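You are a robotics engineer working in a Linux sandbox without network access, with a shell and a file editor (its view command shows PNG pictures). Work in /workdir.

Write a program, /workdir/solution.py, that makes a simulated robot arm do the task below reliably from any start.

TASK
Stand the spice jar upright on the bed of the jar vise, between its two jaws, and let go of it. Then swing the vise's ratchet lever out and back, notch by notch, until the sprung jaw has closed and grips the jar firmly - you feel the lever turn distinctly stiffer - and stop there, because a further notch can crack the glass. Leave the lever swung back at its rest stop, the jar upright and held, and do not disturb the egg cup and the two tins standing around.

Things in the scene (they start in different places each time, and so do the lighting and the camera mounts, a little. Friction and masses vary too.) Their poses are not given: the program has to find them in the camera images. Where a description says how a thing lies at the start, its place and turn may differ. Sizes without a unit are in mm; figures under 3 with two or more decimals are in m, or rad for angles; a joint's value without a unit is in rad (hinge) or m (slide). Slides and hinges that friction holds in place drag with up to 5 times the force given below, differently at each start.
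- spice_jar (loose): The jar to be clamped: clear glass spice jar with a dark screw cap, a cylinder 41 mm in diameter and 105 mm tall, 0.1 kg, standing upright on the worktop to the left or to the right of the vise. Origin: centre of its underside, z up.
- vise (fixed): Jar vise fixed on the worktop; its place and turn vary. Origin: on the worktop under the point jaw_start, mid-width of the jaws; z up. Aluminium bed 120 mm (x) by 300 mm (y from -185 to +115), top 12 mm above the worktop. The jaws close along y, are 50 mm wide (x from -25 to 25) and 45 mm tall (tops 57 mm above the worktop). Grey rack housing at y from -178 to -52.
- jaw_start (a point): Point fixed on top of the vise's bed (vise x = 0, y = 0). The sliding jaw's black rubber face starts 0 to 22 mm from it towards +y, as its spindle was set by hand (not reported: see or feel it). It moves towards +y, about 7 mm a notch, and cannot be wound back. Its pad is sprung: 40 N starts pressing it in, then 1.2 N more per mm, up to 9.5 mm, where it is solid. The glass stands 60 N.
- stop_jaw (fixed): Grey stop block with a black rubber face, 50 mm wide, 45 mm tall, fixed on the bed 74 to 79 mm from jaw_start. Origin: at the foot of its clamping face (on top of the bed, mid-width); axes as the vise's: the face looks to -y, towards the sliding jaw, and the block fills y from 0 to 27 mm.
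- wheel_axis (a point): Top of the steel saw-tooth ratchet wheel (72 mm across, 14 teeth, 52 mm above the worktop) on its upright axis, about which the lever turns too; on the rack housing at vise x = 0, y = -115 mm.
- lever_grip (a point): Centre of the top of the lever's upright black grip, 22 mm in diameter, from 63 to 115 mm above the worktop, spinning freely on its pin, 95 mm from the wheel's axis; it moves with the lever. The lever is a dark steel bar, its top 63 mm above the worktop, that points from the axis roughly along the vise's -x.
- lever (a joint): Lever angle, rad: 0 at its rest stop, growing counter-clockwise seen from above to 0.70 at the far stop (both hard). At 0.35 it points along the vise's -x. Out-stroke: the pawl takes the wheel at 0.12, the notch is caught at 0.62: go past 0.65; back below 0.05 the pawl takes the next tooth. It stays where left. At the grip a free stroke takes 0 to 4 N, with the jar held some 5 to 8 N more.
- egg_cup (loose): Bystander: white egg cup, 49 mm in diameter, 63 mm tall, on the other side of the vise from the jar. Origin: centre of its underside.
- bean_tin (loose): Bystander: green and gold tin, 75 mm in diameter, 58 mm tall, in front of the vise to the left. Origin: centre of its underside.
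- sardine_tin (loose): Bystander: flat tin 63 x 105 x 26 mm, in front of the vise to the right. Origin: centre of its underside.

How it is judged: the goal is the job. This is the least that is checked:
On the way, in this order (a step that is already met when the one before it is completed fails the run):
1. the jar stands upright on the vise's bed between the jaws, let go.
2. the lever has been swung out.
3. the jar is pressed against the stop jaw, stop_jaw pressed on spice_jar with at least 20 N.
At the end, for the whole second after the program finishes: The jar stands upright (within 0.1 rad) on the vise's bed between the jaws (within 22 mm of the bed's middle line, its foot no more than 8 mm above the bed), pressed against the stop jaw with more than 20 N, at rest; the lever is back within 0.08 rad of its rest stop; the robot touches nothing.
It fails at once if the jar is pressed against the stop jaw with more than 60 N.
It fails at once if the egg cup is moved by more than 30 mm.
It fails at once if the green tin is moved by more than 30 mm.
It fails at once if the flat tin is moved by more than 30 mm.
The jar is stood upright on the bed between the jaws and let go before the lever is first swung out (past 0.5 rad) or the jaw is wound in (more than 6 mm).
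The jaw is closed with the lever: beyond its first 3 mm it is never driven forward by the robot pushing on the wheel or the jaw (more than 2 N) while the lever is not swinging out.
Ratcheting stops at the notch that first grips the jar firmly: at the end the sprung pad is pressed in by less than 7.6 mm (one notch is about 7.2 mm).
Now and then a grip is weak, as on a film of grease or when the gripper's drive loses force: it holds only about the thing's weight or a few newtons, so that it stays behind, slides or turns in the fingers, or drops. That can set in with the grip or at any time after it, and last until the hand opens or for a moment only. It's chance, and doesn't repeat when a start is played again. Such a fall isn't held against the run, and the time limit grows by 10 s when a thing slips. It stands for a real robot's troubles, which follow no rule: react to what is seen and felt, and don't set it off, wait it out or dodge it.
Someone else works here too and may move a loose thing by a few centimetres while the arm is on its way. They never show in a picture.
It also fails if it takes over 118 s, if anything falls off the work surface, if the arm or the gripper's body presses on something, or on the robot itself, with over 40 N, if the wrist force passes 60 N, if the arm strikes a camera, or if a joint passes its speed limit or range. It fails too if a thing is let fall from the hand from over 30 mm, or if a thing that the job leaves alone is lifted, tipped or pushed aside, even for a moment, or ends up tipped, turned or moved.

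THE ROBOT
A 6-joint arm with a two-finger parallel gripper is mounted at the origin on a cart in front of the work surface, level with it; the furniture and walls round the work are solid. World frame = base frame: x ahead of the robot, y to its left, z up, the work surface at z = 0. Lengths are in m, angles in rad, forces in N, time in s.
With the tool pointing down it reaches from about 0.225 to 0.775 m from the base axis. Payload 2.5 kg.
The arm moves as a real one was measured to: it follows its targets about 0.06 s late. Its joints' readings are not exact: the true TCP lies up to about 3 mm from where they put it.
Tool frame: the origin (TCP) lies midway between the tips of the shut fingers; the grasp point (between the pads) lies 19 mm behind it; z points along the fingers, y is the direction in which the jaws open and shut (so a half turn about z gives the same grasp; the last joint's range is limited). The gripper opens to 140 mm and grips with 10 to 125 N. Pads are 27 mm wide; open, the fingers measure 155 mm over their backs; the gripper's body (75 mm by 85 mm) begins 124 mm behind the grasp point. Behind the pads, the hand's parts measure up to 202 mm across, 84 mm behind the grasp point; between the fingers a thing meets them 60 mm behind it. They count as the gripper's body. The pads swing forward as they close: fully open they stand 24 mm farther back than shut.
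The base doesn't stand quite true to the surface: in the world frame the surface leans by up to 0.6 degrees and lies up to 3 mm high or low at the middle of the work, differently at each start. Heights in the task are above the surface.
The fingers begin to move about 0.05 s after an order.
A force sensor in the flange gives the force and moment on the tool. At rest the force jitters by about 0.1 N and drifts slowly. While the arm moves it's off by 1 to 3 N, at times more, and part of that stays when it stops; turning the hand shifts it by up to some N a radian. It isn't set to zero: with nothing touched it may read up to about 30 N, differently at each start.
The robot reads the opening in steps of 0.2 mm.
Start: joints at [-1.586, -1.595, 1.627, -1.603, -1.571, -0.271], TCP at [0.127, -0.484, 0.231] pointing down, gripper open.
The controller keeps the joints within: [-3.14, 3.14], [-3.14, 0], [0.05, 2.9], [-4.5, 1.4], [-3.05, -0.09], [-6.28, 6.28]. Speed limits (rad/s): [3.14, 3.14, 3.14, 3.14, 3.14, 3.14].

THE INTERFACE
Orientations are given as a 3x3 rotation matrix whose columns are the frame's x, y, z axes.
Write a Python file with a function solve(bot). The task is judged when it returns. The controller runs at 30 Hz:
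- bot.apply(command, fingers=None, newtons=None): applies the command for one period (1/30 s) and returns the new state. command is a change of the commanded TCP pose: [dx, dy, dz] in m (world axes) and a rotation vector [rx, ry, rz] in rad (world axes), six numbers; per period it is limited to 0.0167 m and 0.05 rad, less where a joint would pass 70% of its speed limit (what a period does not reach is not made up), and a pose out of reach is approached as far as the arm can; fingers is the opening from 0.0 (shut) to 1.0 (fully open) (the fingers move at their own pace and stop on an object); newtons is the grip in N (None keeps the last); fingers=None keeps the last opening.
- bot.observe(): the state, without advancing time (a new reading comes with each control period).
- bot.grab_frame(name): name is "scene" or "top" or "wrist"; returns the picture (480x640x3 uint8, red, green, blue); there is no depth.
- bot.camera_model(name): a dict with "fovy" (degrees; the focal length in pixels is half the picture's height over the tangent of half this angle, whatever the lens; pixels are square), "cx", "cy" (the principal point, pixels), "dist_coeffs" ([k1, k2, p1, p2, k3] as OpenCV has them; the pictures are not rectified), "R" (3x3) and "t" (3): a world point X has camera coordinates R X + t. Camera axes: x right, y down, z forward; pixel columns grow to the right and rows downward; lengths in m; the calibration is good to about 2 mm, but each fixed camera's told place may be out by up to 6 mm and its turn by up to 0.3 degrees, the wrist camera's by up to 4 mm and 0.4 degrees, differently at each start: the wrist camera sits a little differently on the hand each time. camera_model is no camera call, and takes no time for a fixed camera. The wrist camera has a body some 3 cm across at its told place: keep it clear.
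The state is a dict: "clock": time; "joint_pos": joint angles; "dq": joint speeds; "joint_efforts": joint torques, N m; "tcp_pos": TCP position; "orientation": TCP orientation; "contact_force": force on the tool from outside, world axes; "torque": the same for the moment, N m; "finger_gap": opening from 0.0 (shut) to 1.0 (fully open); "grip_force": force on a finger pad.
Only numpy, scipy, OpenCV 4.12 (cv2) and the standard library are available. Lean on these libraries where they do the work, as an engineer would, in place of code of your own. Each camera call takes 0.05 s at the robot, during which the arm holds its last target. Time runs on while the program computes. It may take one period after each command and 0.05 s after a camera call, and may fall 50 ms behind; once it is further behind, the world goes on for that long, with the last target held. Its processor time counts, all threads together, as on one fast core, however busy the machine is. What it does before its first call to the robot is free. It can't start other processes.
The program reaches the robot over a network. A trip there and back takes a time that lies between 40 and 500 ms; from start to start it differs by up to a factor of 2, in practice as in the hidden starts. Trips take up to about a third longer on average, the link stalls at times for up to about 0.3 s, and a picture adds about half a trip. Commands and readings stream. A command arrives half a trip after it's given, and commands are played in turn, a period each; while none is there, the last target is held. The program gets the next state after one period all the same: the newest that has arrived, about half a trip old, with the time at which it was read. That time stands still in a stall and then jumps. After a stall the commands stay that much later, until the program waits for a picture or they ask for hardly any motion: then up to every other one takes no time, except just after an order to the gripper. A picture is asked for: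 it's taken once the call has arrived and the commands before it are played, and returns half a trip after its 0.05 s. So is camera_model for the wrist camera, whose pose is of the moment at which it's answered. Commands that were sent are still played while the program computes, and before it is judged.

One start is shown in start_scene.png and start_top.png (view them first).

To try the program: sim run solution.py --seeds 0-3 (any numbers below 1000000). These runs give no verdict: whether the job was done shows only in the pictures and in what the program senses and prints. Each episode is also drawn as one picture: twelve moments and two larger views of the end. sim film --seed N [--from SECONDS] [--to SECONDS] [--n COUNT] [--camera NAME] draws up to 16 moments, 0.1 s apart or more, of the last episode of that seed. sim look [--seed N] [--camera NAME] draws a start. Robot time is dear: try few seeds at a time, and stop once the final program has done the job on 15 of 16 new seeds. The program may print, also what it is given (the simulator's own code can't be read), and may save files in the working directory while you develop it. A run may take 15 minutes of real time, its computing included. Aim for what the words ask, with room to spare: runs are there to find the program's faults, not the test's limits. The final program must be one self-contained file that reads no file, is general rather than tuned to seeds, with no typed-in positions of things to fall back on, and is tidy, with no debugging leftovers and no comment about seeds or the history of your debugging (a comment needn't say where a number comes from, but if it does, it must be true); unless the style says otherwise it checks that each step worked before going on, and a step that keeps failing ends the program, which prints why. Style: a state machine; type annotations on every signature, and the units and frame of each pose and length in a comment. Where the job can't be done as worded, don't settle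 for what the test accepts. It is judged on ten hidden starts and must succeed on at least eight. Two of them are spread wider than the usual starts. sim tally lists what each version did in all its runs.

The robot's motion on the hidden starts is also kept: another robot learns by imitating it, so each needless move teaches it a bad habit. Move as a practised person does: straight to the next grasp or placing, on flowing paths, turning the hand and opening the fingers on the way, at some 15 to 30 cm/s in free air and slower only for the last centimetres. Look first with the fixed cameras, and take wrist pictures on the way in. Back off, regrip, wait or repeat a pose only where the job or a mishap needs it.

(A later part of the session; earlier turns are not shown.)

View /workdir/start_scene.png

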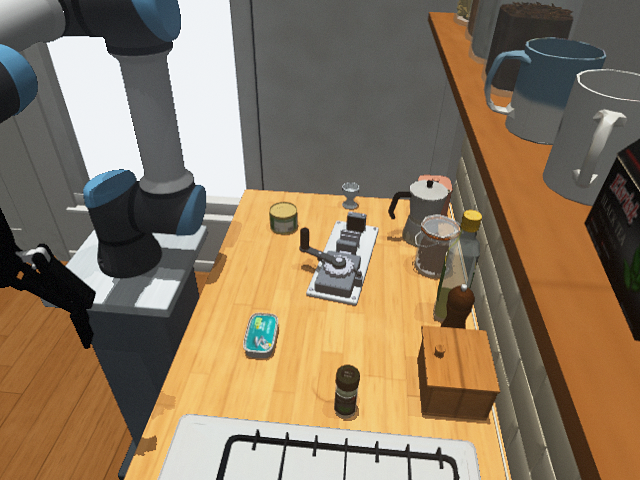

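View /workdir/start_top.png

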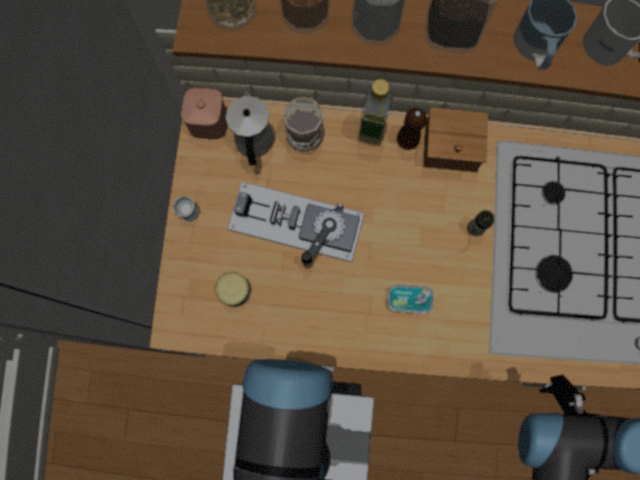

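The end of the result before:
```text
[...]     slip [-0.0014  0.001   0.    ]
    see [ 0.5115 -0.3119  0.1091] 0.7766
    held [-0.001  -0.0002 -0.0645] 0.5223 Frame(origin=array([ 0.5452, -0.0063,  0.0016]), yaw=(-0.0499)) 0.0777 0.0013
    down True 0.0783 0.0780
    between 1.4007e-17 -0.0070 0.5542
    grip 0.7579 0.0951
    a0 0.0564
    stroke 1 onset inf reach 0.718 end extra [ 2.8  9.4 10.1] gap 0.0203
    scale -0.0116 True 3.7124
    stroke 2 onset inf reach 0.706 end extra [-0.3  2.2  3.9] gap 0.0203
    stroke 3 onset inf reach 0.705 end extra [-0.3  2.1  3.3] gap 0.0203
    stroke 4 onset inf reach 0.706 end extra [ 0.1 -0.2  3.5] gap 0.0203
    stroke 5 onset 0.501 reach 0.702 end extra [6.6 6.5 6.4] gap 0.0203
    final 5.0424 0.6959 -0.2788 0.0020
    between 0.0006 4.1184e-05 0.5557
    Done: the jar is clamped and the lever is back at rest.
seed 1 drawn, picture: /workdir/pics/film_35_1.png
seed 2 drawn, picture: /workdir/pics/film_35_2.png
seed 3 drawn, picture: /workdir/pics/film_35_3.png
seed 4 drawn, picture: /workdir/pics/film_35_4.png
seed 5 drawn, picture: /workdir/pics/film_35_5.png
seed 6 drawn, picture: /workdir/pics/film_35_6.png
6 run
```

```bash
cd /workdir; cat > inj1.py <<'E'

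_carry=Job.carry_jar
def _topple(self):
    arm=self.arm; rng=np.random.default_rng(int(abs(self.jar[0])*1e6))
    goal=self.at_vise(-.12,.08*np.sign(self.jar[1]-self.vise.origin[1])+.03,.15)
    if self.jar[1]<0: goal=self.at_vise(-.03,-.1,.15)
    up=arm.pose.copy(); up[2]=.14
    n=[0]
    def f():
        if np.linalg.norm(arm.pose[:2]-goal[:2])<.07 and not n[0]: n[0]=1; arm.step(arm.pose,.042)
        return False
    arm.glide([(up,STEADY),(goal,FAST)],None,f)
    arm.glide([(np.array([.4,goal[1],.2,0,LEAN]),FAST)],JAR_OPENING); arm.wrist_view()
    arm.glide([(np.array([.22,-.32,.23,-.5,0]),FAST)])
    arm.fixed_view('top'); arm.fixed_view('scene')
    raise Abort('x')
Job.carry_jar=_topple
E
./go.sh 5-6 inj1.py
```

```text
seed 5: ran (12.83 s, 0.07 s of it while the program computed)
  peaks : {'wrist_N': 4.49, 'joint_speed': 0.31}
    survey Frame(origin=array([ 0.5279, -0.0736,  0.    ]), yaw=(-0.0523)) 0.359 [0.545 0.278 0.   ] 1.4131
    slip [0.0032 0.001  0.    ]
    see [0.5486 0.2881 0.1076] 0.7839
    Stopped: x.
seed 6: ran (11.07 s, 0.07 s of it while the program computed)
  peaks : {'wrist_N': 4.94, 'joint_speed': 0.25}
    survey Frame(origin=array([ 0.5473, -0.0105,  0.    ]), yaw=(-0.0523)) 0.359 [ 0.506 -0.313  0.   ] 0.7769
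    slip [-0.0014  0.001   0.    ]
    see [ 0.5115 -0.3119  0.1091] 0.7766
    Stopped: x.
seed 5 drawn, picture: /workdir/pics/film_37_5.png
seed 6 drawn, picture: /workdir/pics/film_37_6.png
2 run
```

```bash
cd /workdir; cp logs/s5.pkl logs/drop5.pkl; cp logs/s6.pkl logs/drop6.pkl; python3 -c "
import pickle
from lib0 import save
save('pics/a.png',[p[1] for f in (5,6) for p in pickle.load(open(f'logs/drop{f}.pkl','rb'))[1][-3:]],3)"
```

View /workdir/pics/a.png

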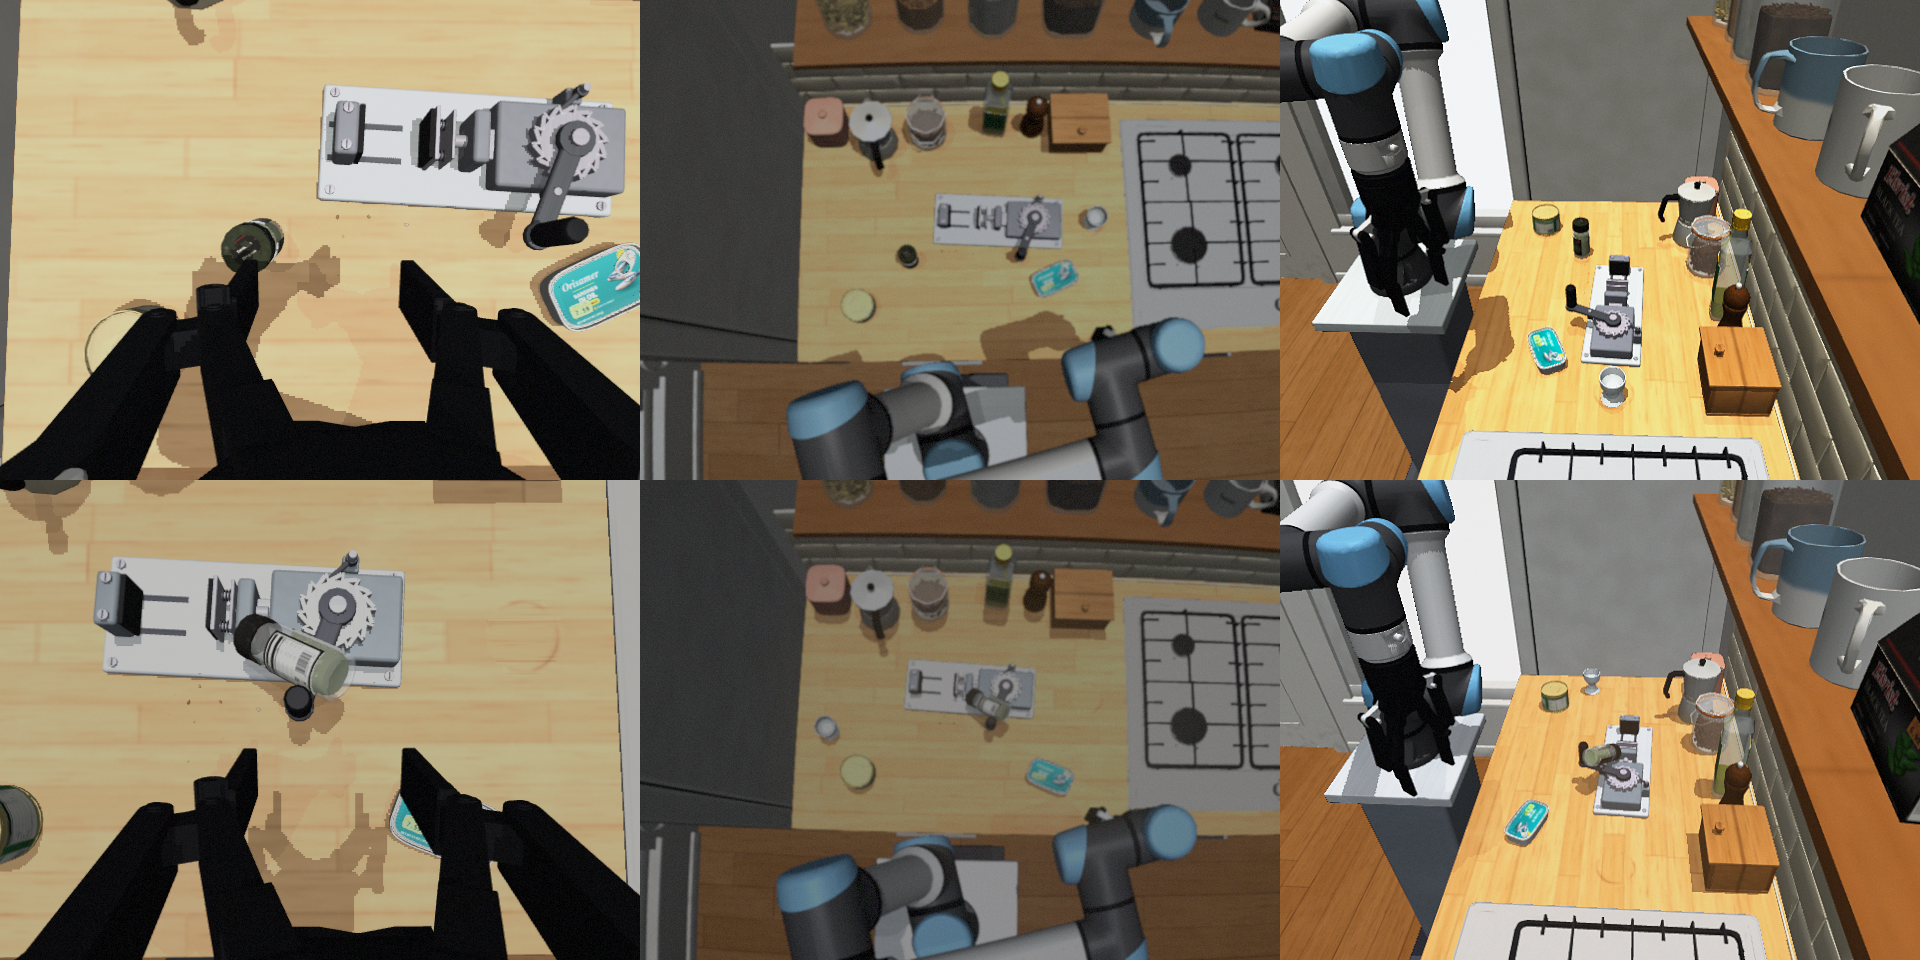

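```bash
cd /workdir; python3 - <<'E'
s=open('part1.py').read()
a=s.index('def find_vise('); b=s.index('def find_wall(')
s=s[:a]+'''def find_rectangle(view: View, layer: Array, height: float, width: float, length: float) -> tuple[Frame, float]:
    """The level rectangle in which a layer most exceeds its surroundings, and by how much.

    The frame lies at the rectangle's centre at a height (m, world); width (m) is along its x, length (m) along y.
    """
    cell, count = 0.004, 260  # m, cells
    inner = tuple(2 * int(side / cell / 2) + 1 for side in (width, length))  # cells
    outer = tuple(side + 8 for side in inner)  # cells
    middle = np.r_[MAP_CORNER + MAP_CELL * np.array(MAP_SIZE) / 2, height]  # m, world
    best, centre = 0.0, Frame(middle, 0.0)
    for yaw in np.radians(np.arange(-90, 90, 3)):
        corner = Frame(Frame(middle, yaw).to_world([-count * cell / 2, -count * cell / 2, 0]), yaw)
        plan = view.plan(layer, corner, cell, (count, count))
        inside = cv2.boxFilter(plan, -1, inner, normalize=False)
        rim = cv2.boxFilter(plan, -1, outer, normalize=False) - inside
        _, score, _, (column, row) = cv2.minMaxLoc(
            inside / float(np.prod(inner)) - rim / float(np.prod(outer) - np.prod(inner)))
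        if score > best:
            best, centre = score, Frame(corner.to_world([column * cell, row * cell, 0]), yaw)
    return centre, best


def darker_end_ahead(view: View, frame: Frame, points: Array) -> Frame:
    """The frame or its half turn, whichever shows darker at points (m, frame) than at their mirror images in y."""
    ahead, behind = (view.sample(view.light, frame.to_world(points * [1, side, 1])).mean() for side in (1, -1))
    return frame if ahead < behind else Frame(frame.origin, frame.yaw - np.copysign(np.pi, frame.yaw))


def find_vise(top: View) -> Frame | None:
    """The vise frame, roughly: a grey rectangle of the bed's size in wood, darker at the housing's end."""
    bed, score = find_rectangle(top, top.not_wood(), BED_TOP, 2 * BED_HALF_WIDTH, np.ptp(BED_ENDS))
    if score < 0.5:
        return None
    housing = np.array([[x, y, 0] for x in (-0.036, 0.036) for y in np.linspace(-0.13, -0.04, 10)])  # m, bed
    bed = darker_end_ahead(top, bed, housing)
    return Frame(bed.to_world([0, -np.mean(BED_ENDS), -BED_TOP]), bed.yaw)


'''+s[b:]
s+='''

def newly_covered(before: View, after: View) -> Array:
    """Layer that is 1 where a fixed camera now shows a thing that was not there, and 0 for mere shadows."""
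    old, new = (cv2.GaussianBlur(view.rgb, (0, 0), 1.0) + 10 for view in (before, after))
    change = np.log(new / old)
    change -= np.median(change[::8, ::8], axis=(0, 1))
    brighter = change.mean(axis=2)
    evidence = np.max([np.ptp(change, axis=2) / 0.15 - 0.4, brighter / 0.2 - 0.4, -brighter / 0.3 - 1.5], axis=0)
    return (evidence.clip(0, 1) * (0.3 + 0.7 * after.not_wood())).astype(np.float32)


def find_fallen_jar(before: Sequence[View], after: Sequence[View]) -> Frame | None:
    """Frame at the jar's centre with y along it, from top and scene views before and after it fell."""
    (top, scene), (from_above, from_aside) = after, map(newly_covered, before, after)
    jar, score = find_rectangle(top, from_above, JAR_RADIUS, 2 * JAR_RADIUS, JAR_HEIGHT)
    print('fallen', jar, score)
    if score < 0.15:
        return None
    # Its height: where on the top camera's line of sight the scene camera sees it too.
    heights = np.arange(0.0, 0.11, 0.003)  # m, world
    centres = top.eye + np.outer((top.eye[2] - heights) / (top.eye[2] - JAR_RADIUS), jar.origin - top.eye)
    body = np.array([[0.016 * np.cos(angle), y, 0.016 * np.sin(angle)] for angle in np.arange(8) * np.pi / 4
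                     for y in np.linspace(-0.048, 0.048, 9)]) @ jar.axes().T  # m, world axes
    cover = scene.sample(from_aside, centres[:, None] + body).mean(axis=1)
    centre = np.average(centres, axis=0, weights=np.maximum(cover - 0.8 * cover.max(), 1e-9))
    return Frame(centre if centre[2] > JAR_RADIUS + 0.008 else jar.origin, jar.yaw)


def refine_fallen_jar(top: View, wrist: View, jar: Frame) -> Frame:
    """The lying jar's frame, y towards its cap, found by matching its look from the top camera in a wrist picture."""
    cell, margin = 0.0015, 14  # m, cells
    size = np.array([38, 82])  # cells

    def patch(view: View, yaw: float, cells: Array) -> Array:
        corner = Frame(Frame(jar.origin, yaw).to_world(np.r_[-cell * cells / 2, 0]), yaw)
        return view.plan(view.rgb, corner, cell, (int(cells[0]), int(cells[1])))

    pattern = patch(top, jar.yaw, size)
    best, found = -1.0, jar
    for yaw in jar.yaw + np.radians([-4, -2, 0, 2, 4]):
        area = cv2.GaussianBlur(patch(wrist, yaw, size + 2 * margin), (0, 0), 1.5)
        _, score, _, place = cv2.minMaxLoc(cv2.matchTemplate(area, pattern, cv2.TM_CCOEFF_NORMED))
        if score > best:
            best, found = score, Frame(Frame(jar.origin, yaw).to_world(np.r_[cell * np.subtract(place, margin), 0]), yaw)
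    print('refined', found, best)
    cap = np.array([[x, y, 0] for x in np.linspace(-0.012, 0.012, 5) for y in np.linspace(0.035, 0.047, 4)])  # m, jar
    return darker_end_ahead(wrist, found, cap)
'''
s=s.replace('''NOTCH = 0.00718''','''HOUSING_HALF_WIDTH = 0.047
HOUSING_ENDS = (-0.178, -0.052)
LEVER_TOP = 0.063
NOTCH = 0.00718''')
open('part1.py','w').write(s)

s=open('part2.py').read()
a=s.index('    def work_fingers('); b=s.index('    def fixed_view(')
s=s[:a]+'''    def touch_down(self, floor: float, untouched: float) -> bool:
        """Feel downwards, at most to a TCP height floor (m, world), and end resting lightly on what is met.

        untouched (N, world z) is the force read with nothing touched. Returns whether something was met.
        """
        touched = False
        for _ in range(int(10 * RATE)):
            touched = self.state["contact_force"][2] - untouched > 4
            if touched or self.tcp[2] < floor + 0.001:
                break
            # Never far ahead of the late readings, so that the touch stays light.
            lower = np.clip(max(self.tcp[2] - 0.003, floor), self.pose[2] - 0.0007, self.pose[2])
            self.step(np.r_[self.pose[:2], lower, self.pose[3:]])
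        if touched:
            self.step(np.r_[self.pose[:2], min(self.tcp[2], self.pose[2] + 0.015), self.pose[3:]])
        return touched

    def open_fingers(self, gap: float) -> None:
        """Order an opening (m) and hold still until the pads are off what they held."""
        free = min(self.gap + 0.005, gap - 0.003)  # m
        self.step(self.pose, gap)
        for _ in range(int(2 * RATE)):
            if self.gap > free:
                return
            self.step(self.pose)
        raise Abort("the fingers do not open")

    def close_fingers(self, newtons: float) -> None:
        """Close with a grip (N) and hold still until the pads have come to rest."""
        self.step(self.pose, 0.0, newtons)
        for _ in range(int(2 * RATE)):
            before, was = self.state, self.gap
            self.step(self.pose)
            pressing = min(before["grip_force"], self.state["grip_force"]) > 0.2
            fresh = self.state["clock"] > before["clock"]
            if self.gap < 0.002 or (pressing and fresh and abs(was - self.gap) < 0.0005):
                return

    def grip_is_weak(self, newtons: float) -> bool:
        """Whether the pads press much less than the grip (N) ordered."""
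        return self.state["grip_force"] < 0.6 * newtons

    def bump_guard(self) -> Callable[[], bool]:
        """A test of whether the hand has run into something since now."""
        untouched = self.state["contact_force"]  # N, world
        return lambda: bool(np.linalg.norm(self.state["contact_force"] - untouched) > 12)

'''+s[b:]
s=s.replace('''        self.pose = hand_pose(self.tcp, yaw, -pitch)
''','''        self.pose = hand_pose(self.tcp, yaw, -pitch)
        self.start_pose = self.pose.copy()
''')
s=s.replace('''def smoothed(''','''def hand_outline(pose: Array, gap: float) -> Array:
    """Outermost points (m, world) of fingers, knuckles, body, camera and wrist at a pose and an opening (m)."""
    pad = gap / 2
    sections = [(PAD_HALF_WIDTH, pad, 0.0), (PAD_HALF_WIDTH, pad + 0.008, 0.0), (PAD_HALF_WIDTH, pad + 0.018, -0.045),
                (0.020, pad + KNUCKLE_OVERHANG, -0.090), (0.038, 0.043, -0.143), (0.045, 0.045, -0.300)]  # m, tool
    points = [[sx * x, sy * y, z] for x, y, z in sections for sx in (-1, 0, 1) for sy in (-1, 1)]
    return attitude(pose).apply(points + [[0.085, -0.008, -0.220]]) + pose[:3]


def smoothed(''')
s=s.replace('''    def touch_down(''','''    def travel(self, goal: Array, gap: float) -> None:
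        """Cross free air to a hand pose, swinging round the robot's base, and set the opening (m) on the way."""
        legs = [(goal, FAST)]
        halfway = (self.pose + goal) / 2
        radius, least = np.hypot(*halfway[:2]), min(0.38, np.hypot(*self.pose[:2]), np.hypot(*goal[:2]))  # m
        if radius < least:
            halfway[:2] *= least / radius
            legs.insert(0, (halfway, FAST))
        self.glide(legs, gap)

    def touch_down(''')
s=s.replace("TURN_SPEED = 1.2  # rad/s\n","FAST, STEADY, SLOW = 0.30, 0.22, 0.12  # m/s\nTURN_SPEED = 1.2  # rad/s\n")
open('part2.py','w').write(s)

s=open('part3.py').read()
s=s[:s.index('    def stroke(')]+'''    def swing(self, stages: Sequence[tuple[float, float]]) -> list[tuple[float, float]]:
        """Swing through stages of an angle (rad) and the grip's speed (m/s); returns each fresh feel()."""
        angles = [self.angle]
        for angle, speed in stages:
            if angles[-1] > FAR_STOP:
                angles.extend([angles[-1]] * 4)  # so that smoothing does not cut the turning point short
            periods = int(abs(angle - angles[-1]) * LEVER_LENGTH / speed * RATE) + 1
            angles.extend(np.linspace(angles[-1], angle, periods + 1)[1:])
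        felt: dict[float, tuple[float, float]] = {}  # by the reading's time
        for angle in smoothed(np.c_[angles], 3)[:, 0]:
            self.arm.step(np.r_[self.centre + grip_offset(self.vise, angle), self.arm.pose[3:]])
            felt[self.arm.state["clock"]] = self.feel()
        self.angle = angles[-1]
        for _ in range(int(2 * RATE)):  # readings lag: they must have caught up with the way back
            if self.feel()[0] <= max(self.angle + 0.03, max(felt.values())[0] - 0.15):
                break
            self.arm.step(self.arm.pose)
            felt[self.arm.state["clock"]] = self.feel()
        return list(felt.values())

    def stroke(self, overreach: float) -> tuple[Array, Array]:
        """Swing out to overreach (rad) past the far stop and back to rest, slowest where the feel decides.

        Returns the angles (rad) and resistances (N) felt on the way out.
        """
        angles, resistance = np.array(self.swing([(0.45, 0.12), (FAR_STOP + overreach, 0.055), (0.0, 0.15)])).T
        far = angles.argmax() + 1
        outward = slice(angles[:far].argmin(), far)
        return angles[outward], resistance[outward]

    def shift_scale(self, error: float) -> None:
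        """Let every angle read error (rad) more from now on, without moving the hand."""
        place = self.centre + grip_offset(self.vise, self.angle)  # m, world
        self.angle += error
        self.centre = place - grip_offset(self.vise, self.angle)


def stiffness_onset(angles: Array, extra: Array) -> float:
    """Lever angle (rad) from which an out-stroke's extra resistance (N) stays stiff; inf if it stays free."""
    stiff = extra > HALF_CLAMPED
    for rise in np.flatnonzero(~stiff[:-1] & stiff[1:]):
        if stiff[rise + 1:rise + 4].all() and stiff[rise + 1:].mean() > 0.6:
            return float(np.interp(HALF_CLAMPED, extra[rise:rise + 2], angles[rise:rise + 2]))
    return np.inf


# ---------------------------------------------------------------- the job

LEAN = np.radians(15)  # keeps the wrist clear of shelf and wall, and puts the camera over the TCP
JAR_OPENING, NARROW_OPENING = 0.076, 0.060  # m
JAR_GRIP, LEVER_GRIP = 15.0, 30.0  # N
HOLD_HEIGHT = 0.066  # m, TCP above the jar's foot
CARRY_HEIGHT = 0.085  # m, jar's foot above the worktop: over tins, jaws and wheel
LOOK_HEIGHT = 0.150  # m, TCP above the worktop for a wrist picture with the hand empty
BYSTANDER_HEIGHT = 0.060  # m, taken for whatever else is seen on the worktop
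UPRIGHT_HAND_REACH = 0.62  # m, world x; farther out the wrist of a hand that does not lean meets the shelf
TRIES = 4  # of one step


class Step(Enum):
    """The states of the job."""

    SURVEY = auto()
    REACH_JAR = auto()
    GRASP_JAR = auto()
    CARRY_JAR = auto()
    SET_DOWN = auto()
    REACH_LEVER = auto()
    GRASP_LEVER = auto()
    RATCHET = auto()
    LET_GO = auto()
    DONE = auto()
    # Only after a mishap:
    SEARCH_JAR = auto()
    FETCH_FALLEN_JAR = auto()
    STAND_JAR_UP = auto()


class Job:
    """The state machine: each state's method does its step, checks it and returns the next state."""

    first_views: tuple[View, View]  # top and scene, before anything has moved
    vise: Frame
    wall: float  # m, world y
    bystanders: Array  # worktop map, true where something stands
    jar: Array  # m, world: the standing jar's foot, or the spot under the carried one
    fallen: Frame  # at the lying jar's centre, y towards its cap
    in_hand: Array  # m, world axes: from the TCP to the held jar's foot
    grip: Array  # m, world: top of the lever's grip
    lever: Lever
    unwound_view: View  # from over the lever, before the first notch

    def __init__(self, bot: Any) -> None:
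        self.arm = Arm(bot)
        self.step = Step.SURVEY
        self.setbacks: dict[Step, int] = {}
        self.stop_face = STOP_FACE_RANGE[0]  # m, vise y; the narrowest gap, until it is measured
        self.jaw_face = JAW_FACE_RANGE[1]  # m, vise y, before the first notch
        self.free_resistance: float | None = None  # N, of a stroke with the jar not yet held
        self.far_stop_felt = False
        self.strokes = 0
        self.onset = np.inf  # rad, lever angle at which the last stroke turned stiff

    def run(self) -> None:
        """Go through the states until the job is done."""
        actions = {Step.SURVEY: self.survey, Step.REACH_JAR: self.reach_jar, Step.GRASP_JAR: self.grasp_jar,
                   Step.CARRY_JAR: self.carry_jar, Step.SET_DOWN: self.set_down, Step.REACH_LEVER: self.reach_lever,
                   Step.GRASP_LEVER: self.grasp_lever, Step.RATCHET: self.ratchet, Step.LET_GO: self.let_go,
                   Step.SEARCH_JAR: self.search_jar, Step.FETCH_FALLEN_JAR: self.fetch_fallen_jar,
                   Step.STAND_JAR_UP: self.stand_jar_up}
        while self.step is not Step.DONE:
            self.step = actions[self.step]()

    def setback(self, reason: str, then: Step) -> Step:
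        """Note that the present step failed and go on with then, unless it keeps failing."""
        self.setbacks[self.step] = self.setbacks.get(self.step, 0) + 1
        if self.setbacks[self.step] >= TRIES:
            raise Abort(f"{self.step.name} failed {TRIES} times: {reason}")
        print(f"{self.arm.state['clock']:.1f} s, {self.step.name}: {reason}")
        return then

    # What is where.

    @property
    def slack(self) -> float:
        """By how much (m) the jaws were wider apart than the jar before the first notch."""
        return self.stop_face - self.jaw_face - 2 * JAR_RADIUS

    def on_bed(self, places: Array) -> Array:
        """Whether places (m, world) lie over the vise's bed."""
        x, y, _ = np.moveaxis(self.vise.to_local(places), -1, 0)
        return (np.abs(x) < BED_HALF_WIDTH) & (y > BED_ENDS[0]) & (y < BED_ENDS[1])

    def skyline(self, places: Array) -> Array:
        """Height (m, world) of what stands at places (m, world), the jar left out."""
        x, y, _ = np.moveaxis(self.vise.to_local(places), -1, 0)
        hub = self.vise.to_world(WHEEL_AXIS)  # m, world
        along, across, _ = np.moveaxis(Frame(hub, np.arctan2(*(self.grip - hub)[1::-1])).to_local(places), -1, 0)
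        cells = np.moveaxis((places[..., :2] - MAP_CORNER) / MAP_CELL, -1, 0)[::-1]
        jaws = (y > HOUSING_ENDS[1]) & (y < self.jaw_face) | (y > self.stop_face) & (y < self.stop_face + 0.027)
        return np.select(
            [np.hypot(along - LEVER_LENGTH, across) < GRIP_RADIUS + 0.010,
             (along > 0) & (along < LEVER_LENGTH) & (np.abs(across) < 0.015),
             (np.abs(x) < HOUSING_HALF_WIDTH) & (y > HOUSING_ENDS[0]) & (y < HOUSING_ENDS[1]),
             (np.abs(x) < 0.028) & jaws,
             self.on_bed(places),
             map_coordinates(self.bystanders, cells, order=0)],
            [GRIP_TOP, LEVER_TOP, LEVER_TOP, JAW_TOP, BED_TOP, BYSTANDER_HEIGHT], 0.0)

    def clearance(self, pose: Array, gap: float) -> float:
        """Least room (m) of the hand, at a pose and an opening (m), to what is below, the wall and the robot's base."""
        outline = hand_outline(pose, gap)
        wrist = pose[:3] + attitude(pose).apply([0.0, 0.0, -WRIST_LENGTH])  # m, world
        return min(np.min(outline[:, 2] - self.skyline(outline)), self.wall - 0.015 - outline[:, 1].max(),
                   np.hypot(*wrist[:2]) - 0.28)

    # Poses and checks that several states share.

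    def at_vise(self, x: float, y: float, z: float) -> Array:
        """Hand pose with the TCP at a point (m, vise), the fingers closing along the jaws' travel."""
        return hand_pose(self.vise.to_world([x, y, z]), self.vise.yaw, LEAN)

    def at_jar(self, back: float, height: float) -> Array:
        """Hand pose back (m) from the standing jar's axis, the TCP at a height (m) above its foot.

        The hand is turned from the vise's heading only as far as it must be to have room at the grasp.
        """
        yaws = sorted([self.vise.yaw, *np.radians(np.arange(-90, 91, 10))], key=lambda yaw: abs(yaw - self.vise.yaw))
        yaw = max(yaws, key=lambda yaw: min(0.0, self.clearance(
            hand_pose(self.jar + HOLD_HEIGHT * UP, yaw, LEAN), JAR_OPENING)))
        return hand_pose(self.jar - back * heading(yaw) + height * UP, yaw, LEAN)

    def over_lever(self) -> Array:
        """Hand pose from which the wrist camera sees the lever's grip, the jaws and the jar."""
        x, y, _ = self.vise.to_local(self.grip)
        return self.at_vise(x - 0.020, y, LOOK_HEIGHT)

    def jar_lost(self) -> bool:
        """Whether the fingers have closed where the jar should be."""
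        return self.arm.gap < 1.5 * JAR_RADIUS

    def sees_jar_standing(self, view: View) -> bool:
        """Whether a wrist picture shows the jar standing near its expected place, which is then corrected."""
        cap, rim = find_disc(view, self.jar + JAR_HEIGHT * UP, CAP_RADIUS, 0.08)
        cap = refine_disc(view, cap, CAP_RADIUS)
        print('see', cap, rim)
        floor = BED_TOP if self.on_bed(cap) else 0.0  # m, world z
        if rim < 0.45 or abs(cap[2] - JAR_HEIGHT - floor) > 0.03:
            return False
        self.jar = np.r_[cap[:2], floor]
        return True

    def sees_jar_between_jaws(self, view: View, tolerance: float) -> bool:
        """Whether a picture from over the lever shows the jar upright within tolerance (m) of the middle line."""
        cap, rim = find_disc(view, self.jar + JAR_HEIGHT * UP, CAP_RADIUS, 0.035)
        x, y, _ = self.vise.to_local(cap)
        print('between', x, y - self.stop_face + JAR_RADIUS, rim)
        return rim > 0.38 and abs(x) < tolerance and self.jaw_face + 0.012 < y < self.stop_face - 0.010

    def regrip(self, gap: float, newtons: float) -> None:
        """Open to a gap (m) and close again with a grip (N)."""
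        self.arm.open_fingers(gap)
        self.arm.close_fingers(newtons)

    # The states of the job as it should go.

    def survey(self) -> Step:
        """Find the vise, the wall, the jar and the bystanders with the fixed cameras."""
        self.first_views = top, scene = self.arm.fixed_view("top"), self.arm.fixed_view("scene")
        vise = find_vise(top)
        if vise is None:
            return self.setback("the vise is not to be seen", Step.SURVEY)
        self.vise, self.wall = vise, find_wall(top)
        self.grip = vise.to_world(WHEEL_AXIS) + grip_offset(vise, 0.0) + GRIP_TOP * UP
        places = map_points()
        open_ground = (~self.on_bed(places) & (places[..., 1] < self.wall)
                       & (np.linalg.norm((places - self.grip)[..., :2], axis=2) > 0.03))
        self.jar, score = find_standing_jar(top, scene, open_ground)
        print('survey', vise, self.wall, self.jar, score)
        if score < 0.3:
            return self.setback("the jar is not to be seen", Step.SURVEY)
        things = open_ground & (top.worktop_map(top.not_wood(), 0.03) > 0.4)
        things &= np.linalg.norm(places - self.jar, axis=2) > 0.045
        self.bystanders = binary_dilation(binary_opening(things, iterations=3), iterations=2)
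        return Step.REACH_JAR

    def reach_jar(self) -> Step:
        """Move in over the jar and find it afresh with the wrist camera, since it may have been moved."""
        self.arm.travel(self.at_jar(0.040, LOOK_HEIGHT), JAR_OPENING)
        if not self.sees_jar_standing(self.arm.wrist_view()):
            return self.setback("the jar does not stand where it was expected", Step.SEARCH_JAR)
        return Step.GRASP_JAR

    def grasp_jar(self) -> Step:
        """Lower the fingers round the jar and close them."""
        arm = self.arm
        above = self.at_jar(0.012, JAR_HEIGHT + 0.020)
        if not arm.glide([(above, STEADY), (self.at_jar(0.0, HOLD_HEIGHT), SLOW)], None, arm.bump_guard()):
            arm.glide([(above, STEADY)])
            return self.setback("the fingers met something on the way down", Step.REACH_JAR)
        arm.close_fingers(JAR_GRIP)
        if self.jar_lost():
            arm.glide([(above, STEADY)])
            return self.setback("the fingers closed on nothing", Step.REACH_JAR)
        return Step.CARRY_JAR

    def carry_jar(self) -> Step:
        """Carry the jar to just in front of the jaws, and measure the jaws and the held jar in one picture."""
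        arm = self.arm
        start = arm.pose
        lifted = np.r_[start[:2], CARRY_HEIGHT + HOLD_HEIGHT - 0.008, start[3:]]
        goal = self.at_vise(-0.085, 0.050, CARRY_HEIGHT + HOLD_HEIGHT - 0.010)
        way = (goal - lifted)[:2]  # m, world
        passing = lifted + np.clip((self.grip - lifted[:3])[:2] @ way / (way @ way), 0.2, 0.8) * (goal - lifted)
        aside = passing[:2] - self.grip[:2]  # m, world; the lever's grip is too tall to pass over
        passing[:2] = self.grip[:2] + aside * max(1.0, 0.058 / np.linalg.norm(aside))
        passing[2] = CARRY_HEIGHT + HOLD_HEIGHT

        def trouble() -> bool:
            if self.jar_lost():
                return True
            self.jar = arm.tcp * [1, 1, 0]
            return arm.grip_is_weak(JAR_GRIP) and arm.pose[2] < start[2] + 0.010

        if arm.grip_is_weak(JAR_GRIP) or not arm.glide([(lifted, STEADY), (passing, FAST), (goal, STEADY)], None, trouble):
            if self.jar_lost():
                return self.jar_dropped()
            arm.glide([(start, SLOW)])
            self.regrip(NARROW_OPENING, JAR_GRIP)
            return self.setback("the grip was weak", Step.CARRY_JAR)
        view = arm.wrist_view()
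        if self.jar_lost():
            return self.jar_dropped()
        vise = refine_vise(view, self.vise)
        if vise is None:
            raise Abort("the vise's bed does not show in the wrist picture")
        self.vise, self.grip = vise, vise.to_world(self.vise.to_local(self.grip))
        self.stop_face = float(np.clip(find_face(view, vise, STOP_FACE_RANGE, -1), *STOP_FACE_RANGE))
        self.jaw_face = float(np.clip(find_face(view, vise, JAW_FACE_RANGE, 1), *JAW_FACE_RANGE))
        rises = np.arange(0.0, 0.07, 0.008)  # m, of the cap above the TCP: the jar may have slid
        cap, rim = max((find_disc(view, arm.tcp + rise * UP, CAP_RADIUS, 0.015) for rise in rises),
                       key=lambda found: found[1])
        self.in_hand = refine_disc(view, cap, CAP_RADIUS) - JAR_HEIGHT * UP - arm.tcp
        print('held', self.in_hand, rim, vise, self.stop_face, self.jaw_face)
        return Step.SET_DOWN

    def set_down(self) -> Step:
        """Bring the jar in between the jaws, feel it touch the bed, and open the fingers."""
        arm = self.arm
        y = self.stop_face - JAR_RADIUS - min(self.slack / 2, 0.007)  # m, vise
        dx, _, dz = self.in_hand @ self.vise.axes()  # m, vise; along y the pads centre the jar
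        untouched, bumped = arm.state["contact_force"][2], arm.bump_guard()
        legs = [(self.at_vise(x - dx, y, BED_TOP + height - dz), speed)
                for x, height, speed in ((-0.035, 0.042, STEADY), (0.0, 0.016, SLOW), (0.0, 0.003, SLOW / 2))]
        arm.glide(legs, None, lambda: self.jar_lost() or bumped())
        touched = not self.jar_lost() and arm.touch_down(legs[-1][0][2] - 0.012, untouched)
        print('down', touched, arm.tcp[2], legs[-1][0][2] - 0.003)
        if self.jar_lost():
            self.jar = np.r_[arm.tcp[:2], BED_TOP]
            return self.jar_dropped()
        if arm.tcp[2] > legs[-1][0][2] + 0.025 and touched:
            return self.setback("the jar met something above the bed", Step.CARRY_JAR)
        arm.open_fingers(NARROW_OPENING)
        self.jar = self.vise.to_world([0.0, y, BED_TOP])
        return Step.REACH_LEVER

    def reach_lever(self) -> Step:
        """Rise off whatever is between the fingers, move over the lever, and check the jar from there."""
        x, y, _ = self.vise.to_local(self.arm.pose[:3])
        self.arm.glide([(self.at_vise(x - 0.018, y, LOOK_HEIGHT - 0.005), STEADY), (self.over_lever(), FAST)],
                       NARROW_OPENING)
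        view = self.arm.wrist_view()
        if self.strokes == 0:
            if not self.sees_jar_between_jaws(view, 0.014):
                return self.setback("the jar does not stand in the middle of the jaws", Step.REACH_JAR)
            self.unwound_view = view
        grip, rim = find_disc(view, self.grip, GRIP_RADIUS, 0.025 if self.strokes == 0 else 0.07)
        radius = np.linalg.norm((self.vise.to_local(grip) - WHEEL_AXIS)[:2])  # m
        print('grip', rim, radius)
        if rim < 0.35 or abs(radius - LEVER_LENGTH) > 0.007:
            return self.setback("the lever's grip is not to be seen", Step.REACH_LEVER)
        self.grip = grip
        return Step.GRASP_LEVER

    def grasp_lever(self) -> Step:
        """Lower the fingers round the lever's grip and close them."""
        arm = self.arm
        x, y, _ = self.vise.to_local(self.grip)
        legs = [(self.at_vise(x - 0.007, y, GRIP_TOP + 0.012), STEADY), (self.at_vise(x, y, GRIP_TOP - 0.030), SLOW)]
        if not arm.glide(legs, None, arm.bump_guard()):
            return self.setback("the fingers met something on the way down", Step.REACH_LEVER)
        arm.close_fingers(LEVER_GRIP)
        if abs(arm.gap - 2 * GRIP_RADIUS) > 0.005:
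            return self.setback("the fingers missed the lever's grip", Step.REACH_LEVER)
        self.lever = Lever(arm, self.vise, lever_angle(self.vise, self.grip - self.vise.to_world(WHEEL_AXIS)))
        self.far_stop_felt = False
        print('a0', self.lever.angle)
        if self.onset < LAST_FIRM_ONSET or self.lever.angle > 0.09:
            self.lever.swing([(0.0, SLOW)])
        return Step.LET_GO if self.onset < LAST_FIRM_ONSET else Step.RATCHET

    def ratchet(self) -> Step:
        """Make one stroke and judge by its feel whether the jar is now held."""
        arm = self.arm
        if self.strokes > self.slack / NOTCH + 3:
            raise Abort("the lever never turned stiff, though the jaw should have closed")
        if arm.grip_is_weak(LEVER_GRIP):
            self.regrip(0.035, LEVER_GRIP)
            return self.setback("the grip on the lever was weak", Step.RATCHET)
        angles, resistance = self.lever.stroke(0.010 if self.far_stop_felt else 0.022)
        self.grip = np.r_[arm.pose[:2], self.grip[2]]
        if angles[-1] < 0.61:
            return self.setback("the lever lagged behind the hand and fell short of the notch", Step.REACH_LEVER)
        self.strokes += 1
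        if self.free_resistance is None:  # the jaws start too far apart for the first notch to reach the jar
            self.free_resistance = float(np.median(np.interp(np.linspace(0.40, 0.62, 12), angles, resistance)))
        extra = resistance - self.free_resistance  # N
        self.onset = stiffness_onset(angles, extra)
        print('stroke', self.strokes, 'onset', round(self.onset, 3), 'reach', angles[-1].round(3), 'end extra', extra[-3:].round(1), 'gap', round(arm.gap, 4), round(arm.state['grip_force']))
        error = FAR_STOP - np.max(angles - LEVER_GIVE * extra.clip(0))  # rad, if the far stop was touched
        if not self.far_stop_felt and self.onset > 0.65 and abs(error) < 0.04:
            self.lever.shift_scale(error)
            self.far_stop_felt = bool(extra[-5:].max() > 2)
            print('scale', error, self.far_stop_felt, self.free_resistance)
        if arm.gap < GRIP_RADIUS and self.onset >= LAST_FIRM_ONSET:
            return self.setback("the lever slipped out of the fingers", Step.REACH_LEVER)
        return Step.LET_GO if self.onset < LAST_FIRM_ONSET else Step.RATCHET

    def let_go(self) -> Step:
        """Release the lever at its rest stop, rise, and check the notch, the jar and the lever in a picture."""
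        arm = self.arm
        self.grip = np.r_[arm.pose[:2], self.grip[2]]
        arm.open_fingers(NARROW_OPENING)
        arm.glide([(self.over_lever(), STEADY)])
        view = arm.wrist_view()
        travel = self.slack + (PAD_STARTS - self.onset) * JAW_GEARING  # m, of the jaw's carrier
        notches = round(travel / NOTCH)
        caught, missed = (jaw_match(self.unwound_view, view, self.vise, self.jaw_face, count * NOTCH)
                          for count in (notches, notches - 1))
        self.grip, _ = find_disc(view, self.grip, GRIP_RADIUS, 0.035)
        angle = lever_angle(self.vise, self.grip - self.vise.to_world(WHEEL_AXIS))
        print('final', travel / NOTCH, caught, missed, angle)
        if missed > max(caught + 0.2, 0.4):
            self.strokes, self.onset = notches - 1, np.inf
            return self.setback("the last notch was not caught", Step.GRASP_LEVER)
        if angle > 0.06:
            return self.setback("the lever is not back at its rest stop", Step.GRASP_LEVER)
        if not self.sees_jar_between_jaws(view, 0.022):
            raise Abort("the jaw is closed, but the jar is not seen upright in it")
        return Step.DONE

    # The states after a mishap.

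    def jar_dropped(self) -> Step:
        """Lift the empty hand clear and go on by looking where the jar came down."""
        if self.arm.pose[2] < LOOK_HEIGHT - 0.020:
            self.arm.glide([(np.r_[self.arm.pose[:2], LOOK_HEIGHT - 0.010, self.arm.pose[3:]], STEADY)])
        return self.setback("the jar slipped out of the fingers", Step.REACH_JAR)

    def search_jar(self) -> Step:
        """Clear the fixed cameras' view, see what has changed, and look at that from close by."""
        arm = self.arm
        arm.travel(arm.start_pose, JAR_OPENING)
        views = arm.fixed_view("top"), arm.fixed_view("scene")
        jar = find_fallen_jar(self.first_views, views)
        if jar is None:
            return self.setback("the jar is nowhere to be seen", Step.REACH_JAR)
        self.jar = jar.origin * [1, 1, 0]
        arm.travel(self.at_jar(0.060, LOOK_HEIGHT + 0.020), JAR_OPENING)
        view = arm.wrist_view()
        if self.sees_jar_standing(view):
            return Step.GRASP_JAR
        self.fallen = refine_fallen_jar(views[0], view, jar)
        return Step.FETCH_FALLEN_JAR

    def fetch_fallen_jar(self) -> Step:
        """Take the lying jar from straight above and lay it, along world y, where the hand has room to tilt."""
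        arm, jar = self.arm, self.fallen
        if jar.origin[0] > UPRIGHT_HAND_REACH:
            raise Abort("the jar lies too far under the shelf to be picked up")
        depth = min(0.012, jar.origin[2] - 0.010)  # m, of the fingertips below the jar's axis
        grasps = [(along, side, hand_pose(jar.to_world([0.0, along, -depth]),
                                          np.angle(side * np.exp(1j * (jar.yaw + np.pi / 2))), 0.0))
                  for along in np.linspace(-0.04, 0.04, 9) for side in (1, -1)]  # m towards the cap; tool x's sign
        along, side, grasp = max(grasps, key=lambda option: min(0.0, self.clearance(option[2], NARROW_OPENING + 0.006))
                                 - 0.1 * abs(option[0]) - 0.001 * abs(option[2][3]))
        above = np.r_[grasp[:2], LOOK_HEIGHT, grasp[3:]]
        sure = 0.008 - min(0.0, self.clearance(grasp, NARROW_OPENING + 0.006))  # m above the grasp; lower by feel
        print('fetch', along, side, grasp, sure)
        arm.glide([(above, STEADY), (grasp + hand_pose(min(sure, 0.08) * UP, 0, 0), SLOW)], NARROW_OPENING)
        arm.touch_down(grasp[2], arm.state["contact_force"][2])
        tip_height = arm.pose[2] - jar.origin[2] + JAR_RADIUS  # m, TCP above the jar's underside
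        if tip_height < JAR_RADIUS + 0.004:
            arm.close_fingers(2 * JAR_GRIP)
        if abs(arm.gap - 2 * JAR_RADIUS) > 0.006:
            arm.glide([(above, STEADY)], NARROW_OPENING)
            return self.setback("the fingers did not get round the lying jar", Step.SEARCH_JAR)

        places = map_points()
        room = distance_transform_edt(self.skyline(places) == 0)
        ahead = (np.abs(places[..., 0] - 0.36) < 0.05) & (np.abs(places[..., 1]) < 0.06)  # m; the hand can tilt here
        centre = places[ahead][room[ahead].argmax()] + JAR_RADIUS * UP  # m, world
        yaw = np.copysign(np.pi / 2, grasp[3])
        self.fallen = Frame(centre, side * yaw - np.pi / 2)
        laid = hand_pose(self.fallen.to_world([0.0, along, tip_height - JAR_RADIUS]), yaw, 0.0)
        legs = [(above, STEADY), (laid + hand_pose(0.13 * UP, 0, 0), STEADY), (laid + hand_pose(0.012 * UP, 0, 0), SLOW)]
        if not arm.glide(legs, None, self.jar_lost):
            return self.jar_dropped()
        arm.touch_down(0.004, arm.state["contact_force"][2])
        arm.open_fingers(NARROW_OPENING - 0.006)
        return Step.STAND_JAR_UP

    def stand_jar_up(self) -> Step:
        """Regrip the lying jar with the hand tilted over its cap, turn it by a right angle, and stand it down."""
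        arm, yaw = self.arm, self.arm.pose[3]
        lean = np.copysign(np.pi / 4, self.fallen.axes()[:, 1] @ heading(yaw))  # rad, once the jar stands
        hold = 0.058  # m, from the jar's foot to the TCP
        self.jar = self.fallen.to_world([0.0, hold - JAR_HEIGHT / 2, -JAR_RADIUS])

        def over(height: float, tilt: float) -> Array:
            return hand_pose(self.jar + height * UP, yaw, tilt)

        arm.glide([(over(0.018, -lean / 2), SLOW), (over(0.018, -lean), SLOW)])
        arm.close_fingers(2 * JAR_GRIP)
        legs = [(over(0.060, -0.4 * lean), SLOW), (over(hold + 0.022, lean), SLOW), (over(hold + 0.010, lean), SLOW / 2)]
        if not arm.glide(legs, None, self.jar_lost):
            return self.jar_dropped()
        arm.touch_down(hold - 0.015, arm.state["contact_force"][2])
        arm.open_fingers(JAR_OPENING)
        arm.glide([(arm.pose - hand_pose(attitude(arm.pose).apply([0.0, 0.0, 0.11]), 0, 0), STEADY)])
        return Step.REACH_JAR


'''+s[s.index('def solve('):]
open('part3.py','w').write(s)
s=open('part1.py').read()
s=s.replace("from scipy.ndimage import gaussian_filter1d, map_coordinates, uniform_filter1d","from scipy.ndimage import (binary_dilation, binary_opening, distance_transform_edt, gaussian_filter1d,\n                           map_coordinates, uniform_filter1d)")
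s=s.replace("\n\n# The part of the worktop","\nWRIST_LENGTH = 0.344  # from the TCP back to the wrist's centre\n\n# The part of the worktop")
open('part1.py','w').write(s)
E
cat part1.py part2.py part3.py > full.py; cat > t3.py <<'E'
from full import *
from t1 import wview,D,save
import pickle,time
class Fake:
    def __init__(s,d): s.d=d
    def observe(s): return s.d['s']
    def camera_model(s,n): return s.d[n+'_m']
    def grab_frame(s,n): return s.d[n]
ims=[]
for d in D:
    t=time.process_time(); j=Job(Fake(d)); j.survey(); t1=time.process_time(); p=j.at_jar(0,.066); print(np.degrees(p[3]).round(),round(j.clearance(p,.076),4),round(t1-t,3),round(time.process_time()-t1,3))
    ims.append(np.uint8(np.dstack([j.skyline(map_points()).T[::-1,::-1]*2000]*3)))
for f in (5,6):
    st,pics,ms=pickle.load(open(f'logs/drop{f}.pkl','rb')); M={m[0]:m[1] for m in ms}
    b=[View(p[1],M[p[0]]) for p in pics[:2]]; a=[View(p[1],M[p[0]]) for p in pics[-2:]]
    jar=find_fallen_jar(b,a); print(jar); w,s=wview(pics,ms,-3); print(refine_fallen_jar(a[0],w,jar)); print(find_disc(w,jar.origin*[1,1,0]+[0,0,.105],.0202,.08))
    ims+=[np.uint8(np.dstack([newly_covered(b[i],a[i])[150:350,150:520]*255]*3)) for i in (0,1)]
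save('pics/a.png',ims,4)
E
python3 t3.py
```

View /workdir/pics/a.png

```text
survey Frame(origin=array([0.5553, 0.0525, 0.    ]), yaw=np.float64(0.20943951023931956)) 0.365 [0.452 0.311 0.   ] 1.2326446771621704
60.0 0.0047 0.099 0.003
survey Frame(origin=array([ 0.5242, -0.0543,  0.    ]), yaw=np.float64(-0.20943951023931956)) 0.362 [ 0.635 -0.229  0.   ] 1.137325644493103
-12.0 0.0625 0.087 0.003
survey Frame(origin=array([0.5477, 0.0248, 0.    ]), yaw=np.float64(-0.15707963267948966)) 0.365 [ 0.605 -0.259  0.   ] 1.7163927555084229
-9.0 0.0625 0.088 0.003
survey Frame(origin=array([0.5915, 0.0168, 0.    ]), yaw=np.float64(0.05235987755982989)) 0.353 [0.407 0.302 0.   ] 1.1858323812484741
60.0 0.0017 0.088 0.003
survey Frame(origin=array([0.5444, 0.06  , 0.    ]), yaw=np.float64(-0.20943951023931956)) 0.362 [ 0.596 -0.214  0.   ] 1.0362235307693481
-12.0 0.0625 0.085 0.003
survey Frame(origin=array([ 0.5279, -0.0736,  0.    ]), yaw=np.float64(-0.05235987755982989)) 0.359 [0.548 0.281 0.   ] 1.3907008171081543
30.0 0.0052 0.085 0.003
survey Frame(origin=array([ 0.5473, -0.0105,  0.    ]), yaw=np.float64(-0.05235987755982989)) 0.359 [ 0.509 -0.31   0.   ] 0.7674452662467957
-3.0 0.0625 0.084 0.003
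survey Frame(origin=array([ 0.5504, -0.0134,  0.    ]), yaw=np.float64(-0.10471975511965978)) 0.362 [0.437 0.143 0.   ] 1.5814588069915771
-6.0 0.0625 0.088 0.003
survey Frame(origin=array([0.522 , 0.0196, 0.    ]), yaw=np.float64(0.15707963267948966)) 0.362 [0.467 0.299 0.   ] 1.5501025915145874
50.0 0.0067 0.087 0.003
survey Frame(origin=array([ 0.532, -0.088,  0.   ]), yaw=np.float64(0.0)) 0.359 [0.488 0.221 0.   ] 0.8271636366844177
0.0 0.054 0.087 0.003
survey Frame(origin=array([ 0.5181, -0.0596,  0.    ]), yaw=np.float64(-0.15707963267948966)) 0.362 [0.494 0.182 0.   ] 0.7474626898765564
-9.0 0.0625 0.086 0.003
survey Frame(origin=array([0.5198, 0.0979, 0.    ]), yaw=np.float64(-0.20943951023931956)) 0.356 [ 0.404 -0.196  0.   ] 1.6974507570266724
-12.0 0.0625 0.086 0.003
survey Frame(origin=array([0.5221, 0.0167, 0.    ]), yaw=np.float64(-0.15707963267948966)) 0.362 [ 0.548 -0.247  0.   ] 1.5808383226394653
-9.0 0.0625 0.086 0.003
survey Frame(origin=array([ 0.5464, -0.0129,  0.    ]), yaw=np.float64(-0.10471975511965978)) 0.362 [ 0.56  -0.265  0.   ] 0.9133375287055969
-6.0 0.0625 0.085 0.003
survey Frame(origin=array([0.5334, 0.0498, 0.    ]), yaw=np.float64(0.15707963267948966)) 0.365 [ 0.623 -0.244  0.   ] 1.3055975437164307
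9.0 0.0625 0.086 0.003
survey Frame(origin=array([0.5565, 0.0206, 0.    ]), yaw=np.float64(-0.20943951023931956)) 0.365 [ 0.437 -0.361  0.   ] 0.6343517899513245
-12.0 0.0025 0.087 0.003
survey Frame(origin=array([ 0.5115, -0.0046,  0.    ]), yaw=np.float64(-0.05235987755982989)) 0.365 [ 0.584 -0.304  0.   ] 0.7992526888847351
-3.0 0.0625 0.088 0.003
survey Frame(origin=array([0.5741, 0.0894, 0.    ]), yaw=np.float64(-0.15707963267948966)) 0.356 [ 0.464 -0.253  0.   ] 1.5225858688354492
-9.0 0.0625 0.088 0.003
survey Frame(origin=array([0.5242, 0.0812, 0.    ]), yaw=np.float64(-0.15707963267948966)) 0.365 [ 0.524 -0.316  0.   ] 1.2207916975021362
-9.0 0.0625 0.088 0.003
survey Frame(origin=array([0.5405, 0.0608, 0.    ]), yaw=np.float64(-0.20943951023931956)) 0.368 [ 0.545 -0.256  0.   ] 1.5809277296066284
-12.0 0.0625 0.086 0.003
fallen Frame(origin=array([ 0.0497, -0.1036,  0.0205]), yaw=np.float64(-0.05235987755982989)) 0.6345568895339966
Frame(origin=array([ 0.0497, -0.1036,  0.0205]), yaw=np.float64(-0.05235987755982989))
refined Frame(origin=array([ 0.068 , -0.127 ,  0.0205]), yaw=np.float64(-0.12217304763960307)) 0.16481982171535492
Frame(origin=array([ 0.068 , -0.127 ,  0.0205]), yaw=np.float64(-0.12217304763960307))
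(array([ 0.1167, -0.0896,  0.105 ]), 0.14212556183338165)
fallen Frame(origin=array([-0.0317, -0.1986,  0.0205]), yaw=np.float64(0.7853981633974483)) 0.5781523585319519
Frame(origin=array([-0.0251, -0.1944,  0.0591]), yaw=np.float64(0.7853981633974483))
refined Frame(origin=array([-0.0132, -0.2128,  0.0591]), yaw=np.float64(0.8552113334772214)) -0.03408044949173927
Frame(origin=array([-0.0132, -0.2128,  0.0591]), yaw=np.float64(0.8552113334772214))
(array([ 0.0189, -0.2254,  0.105 ]), 0.13867303729057312)
```

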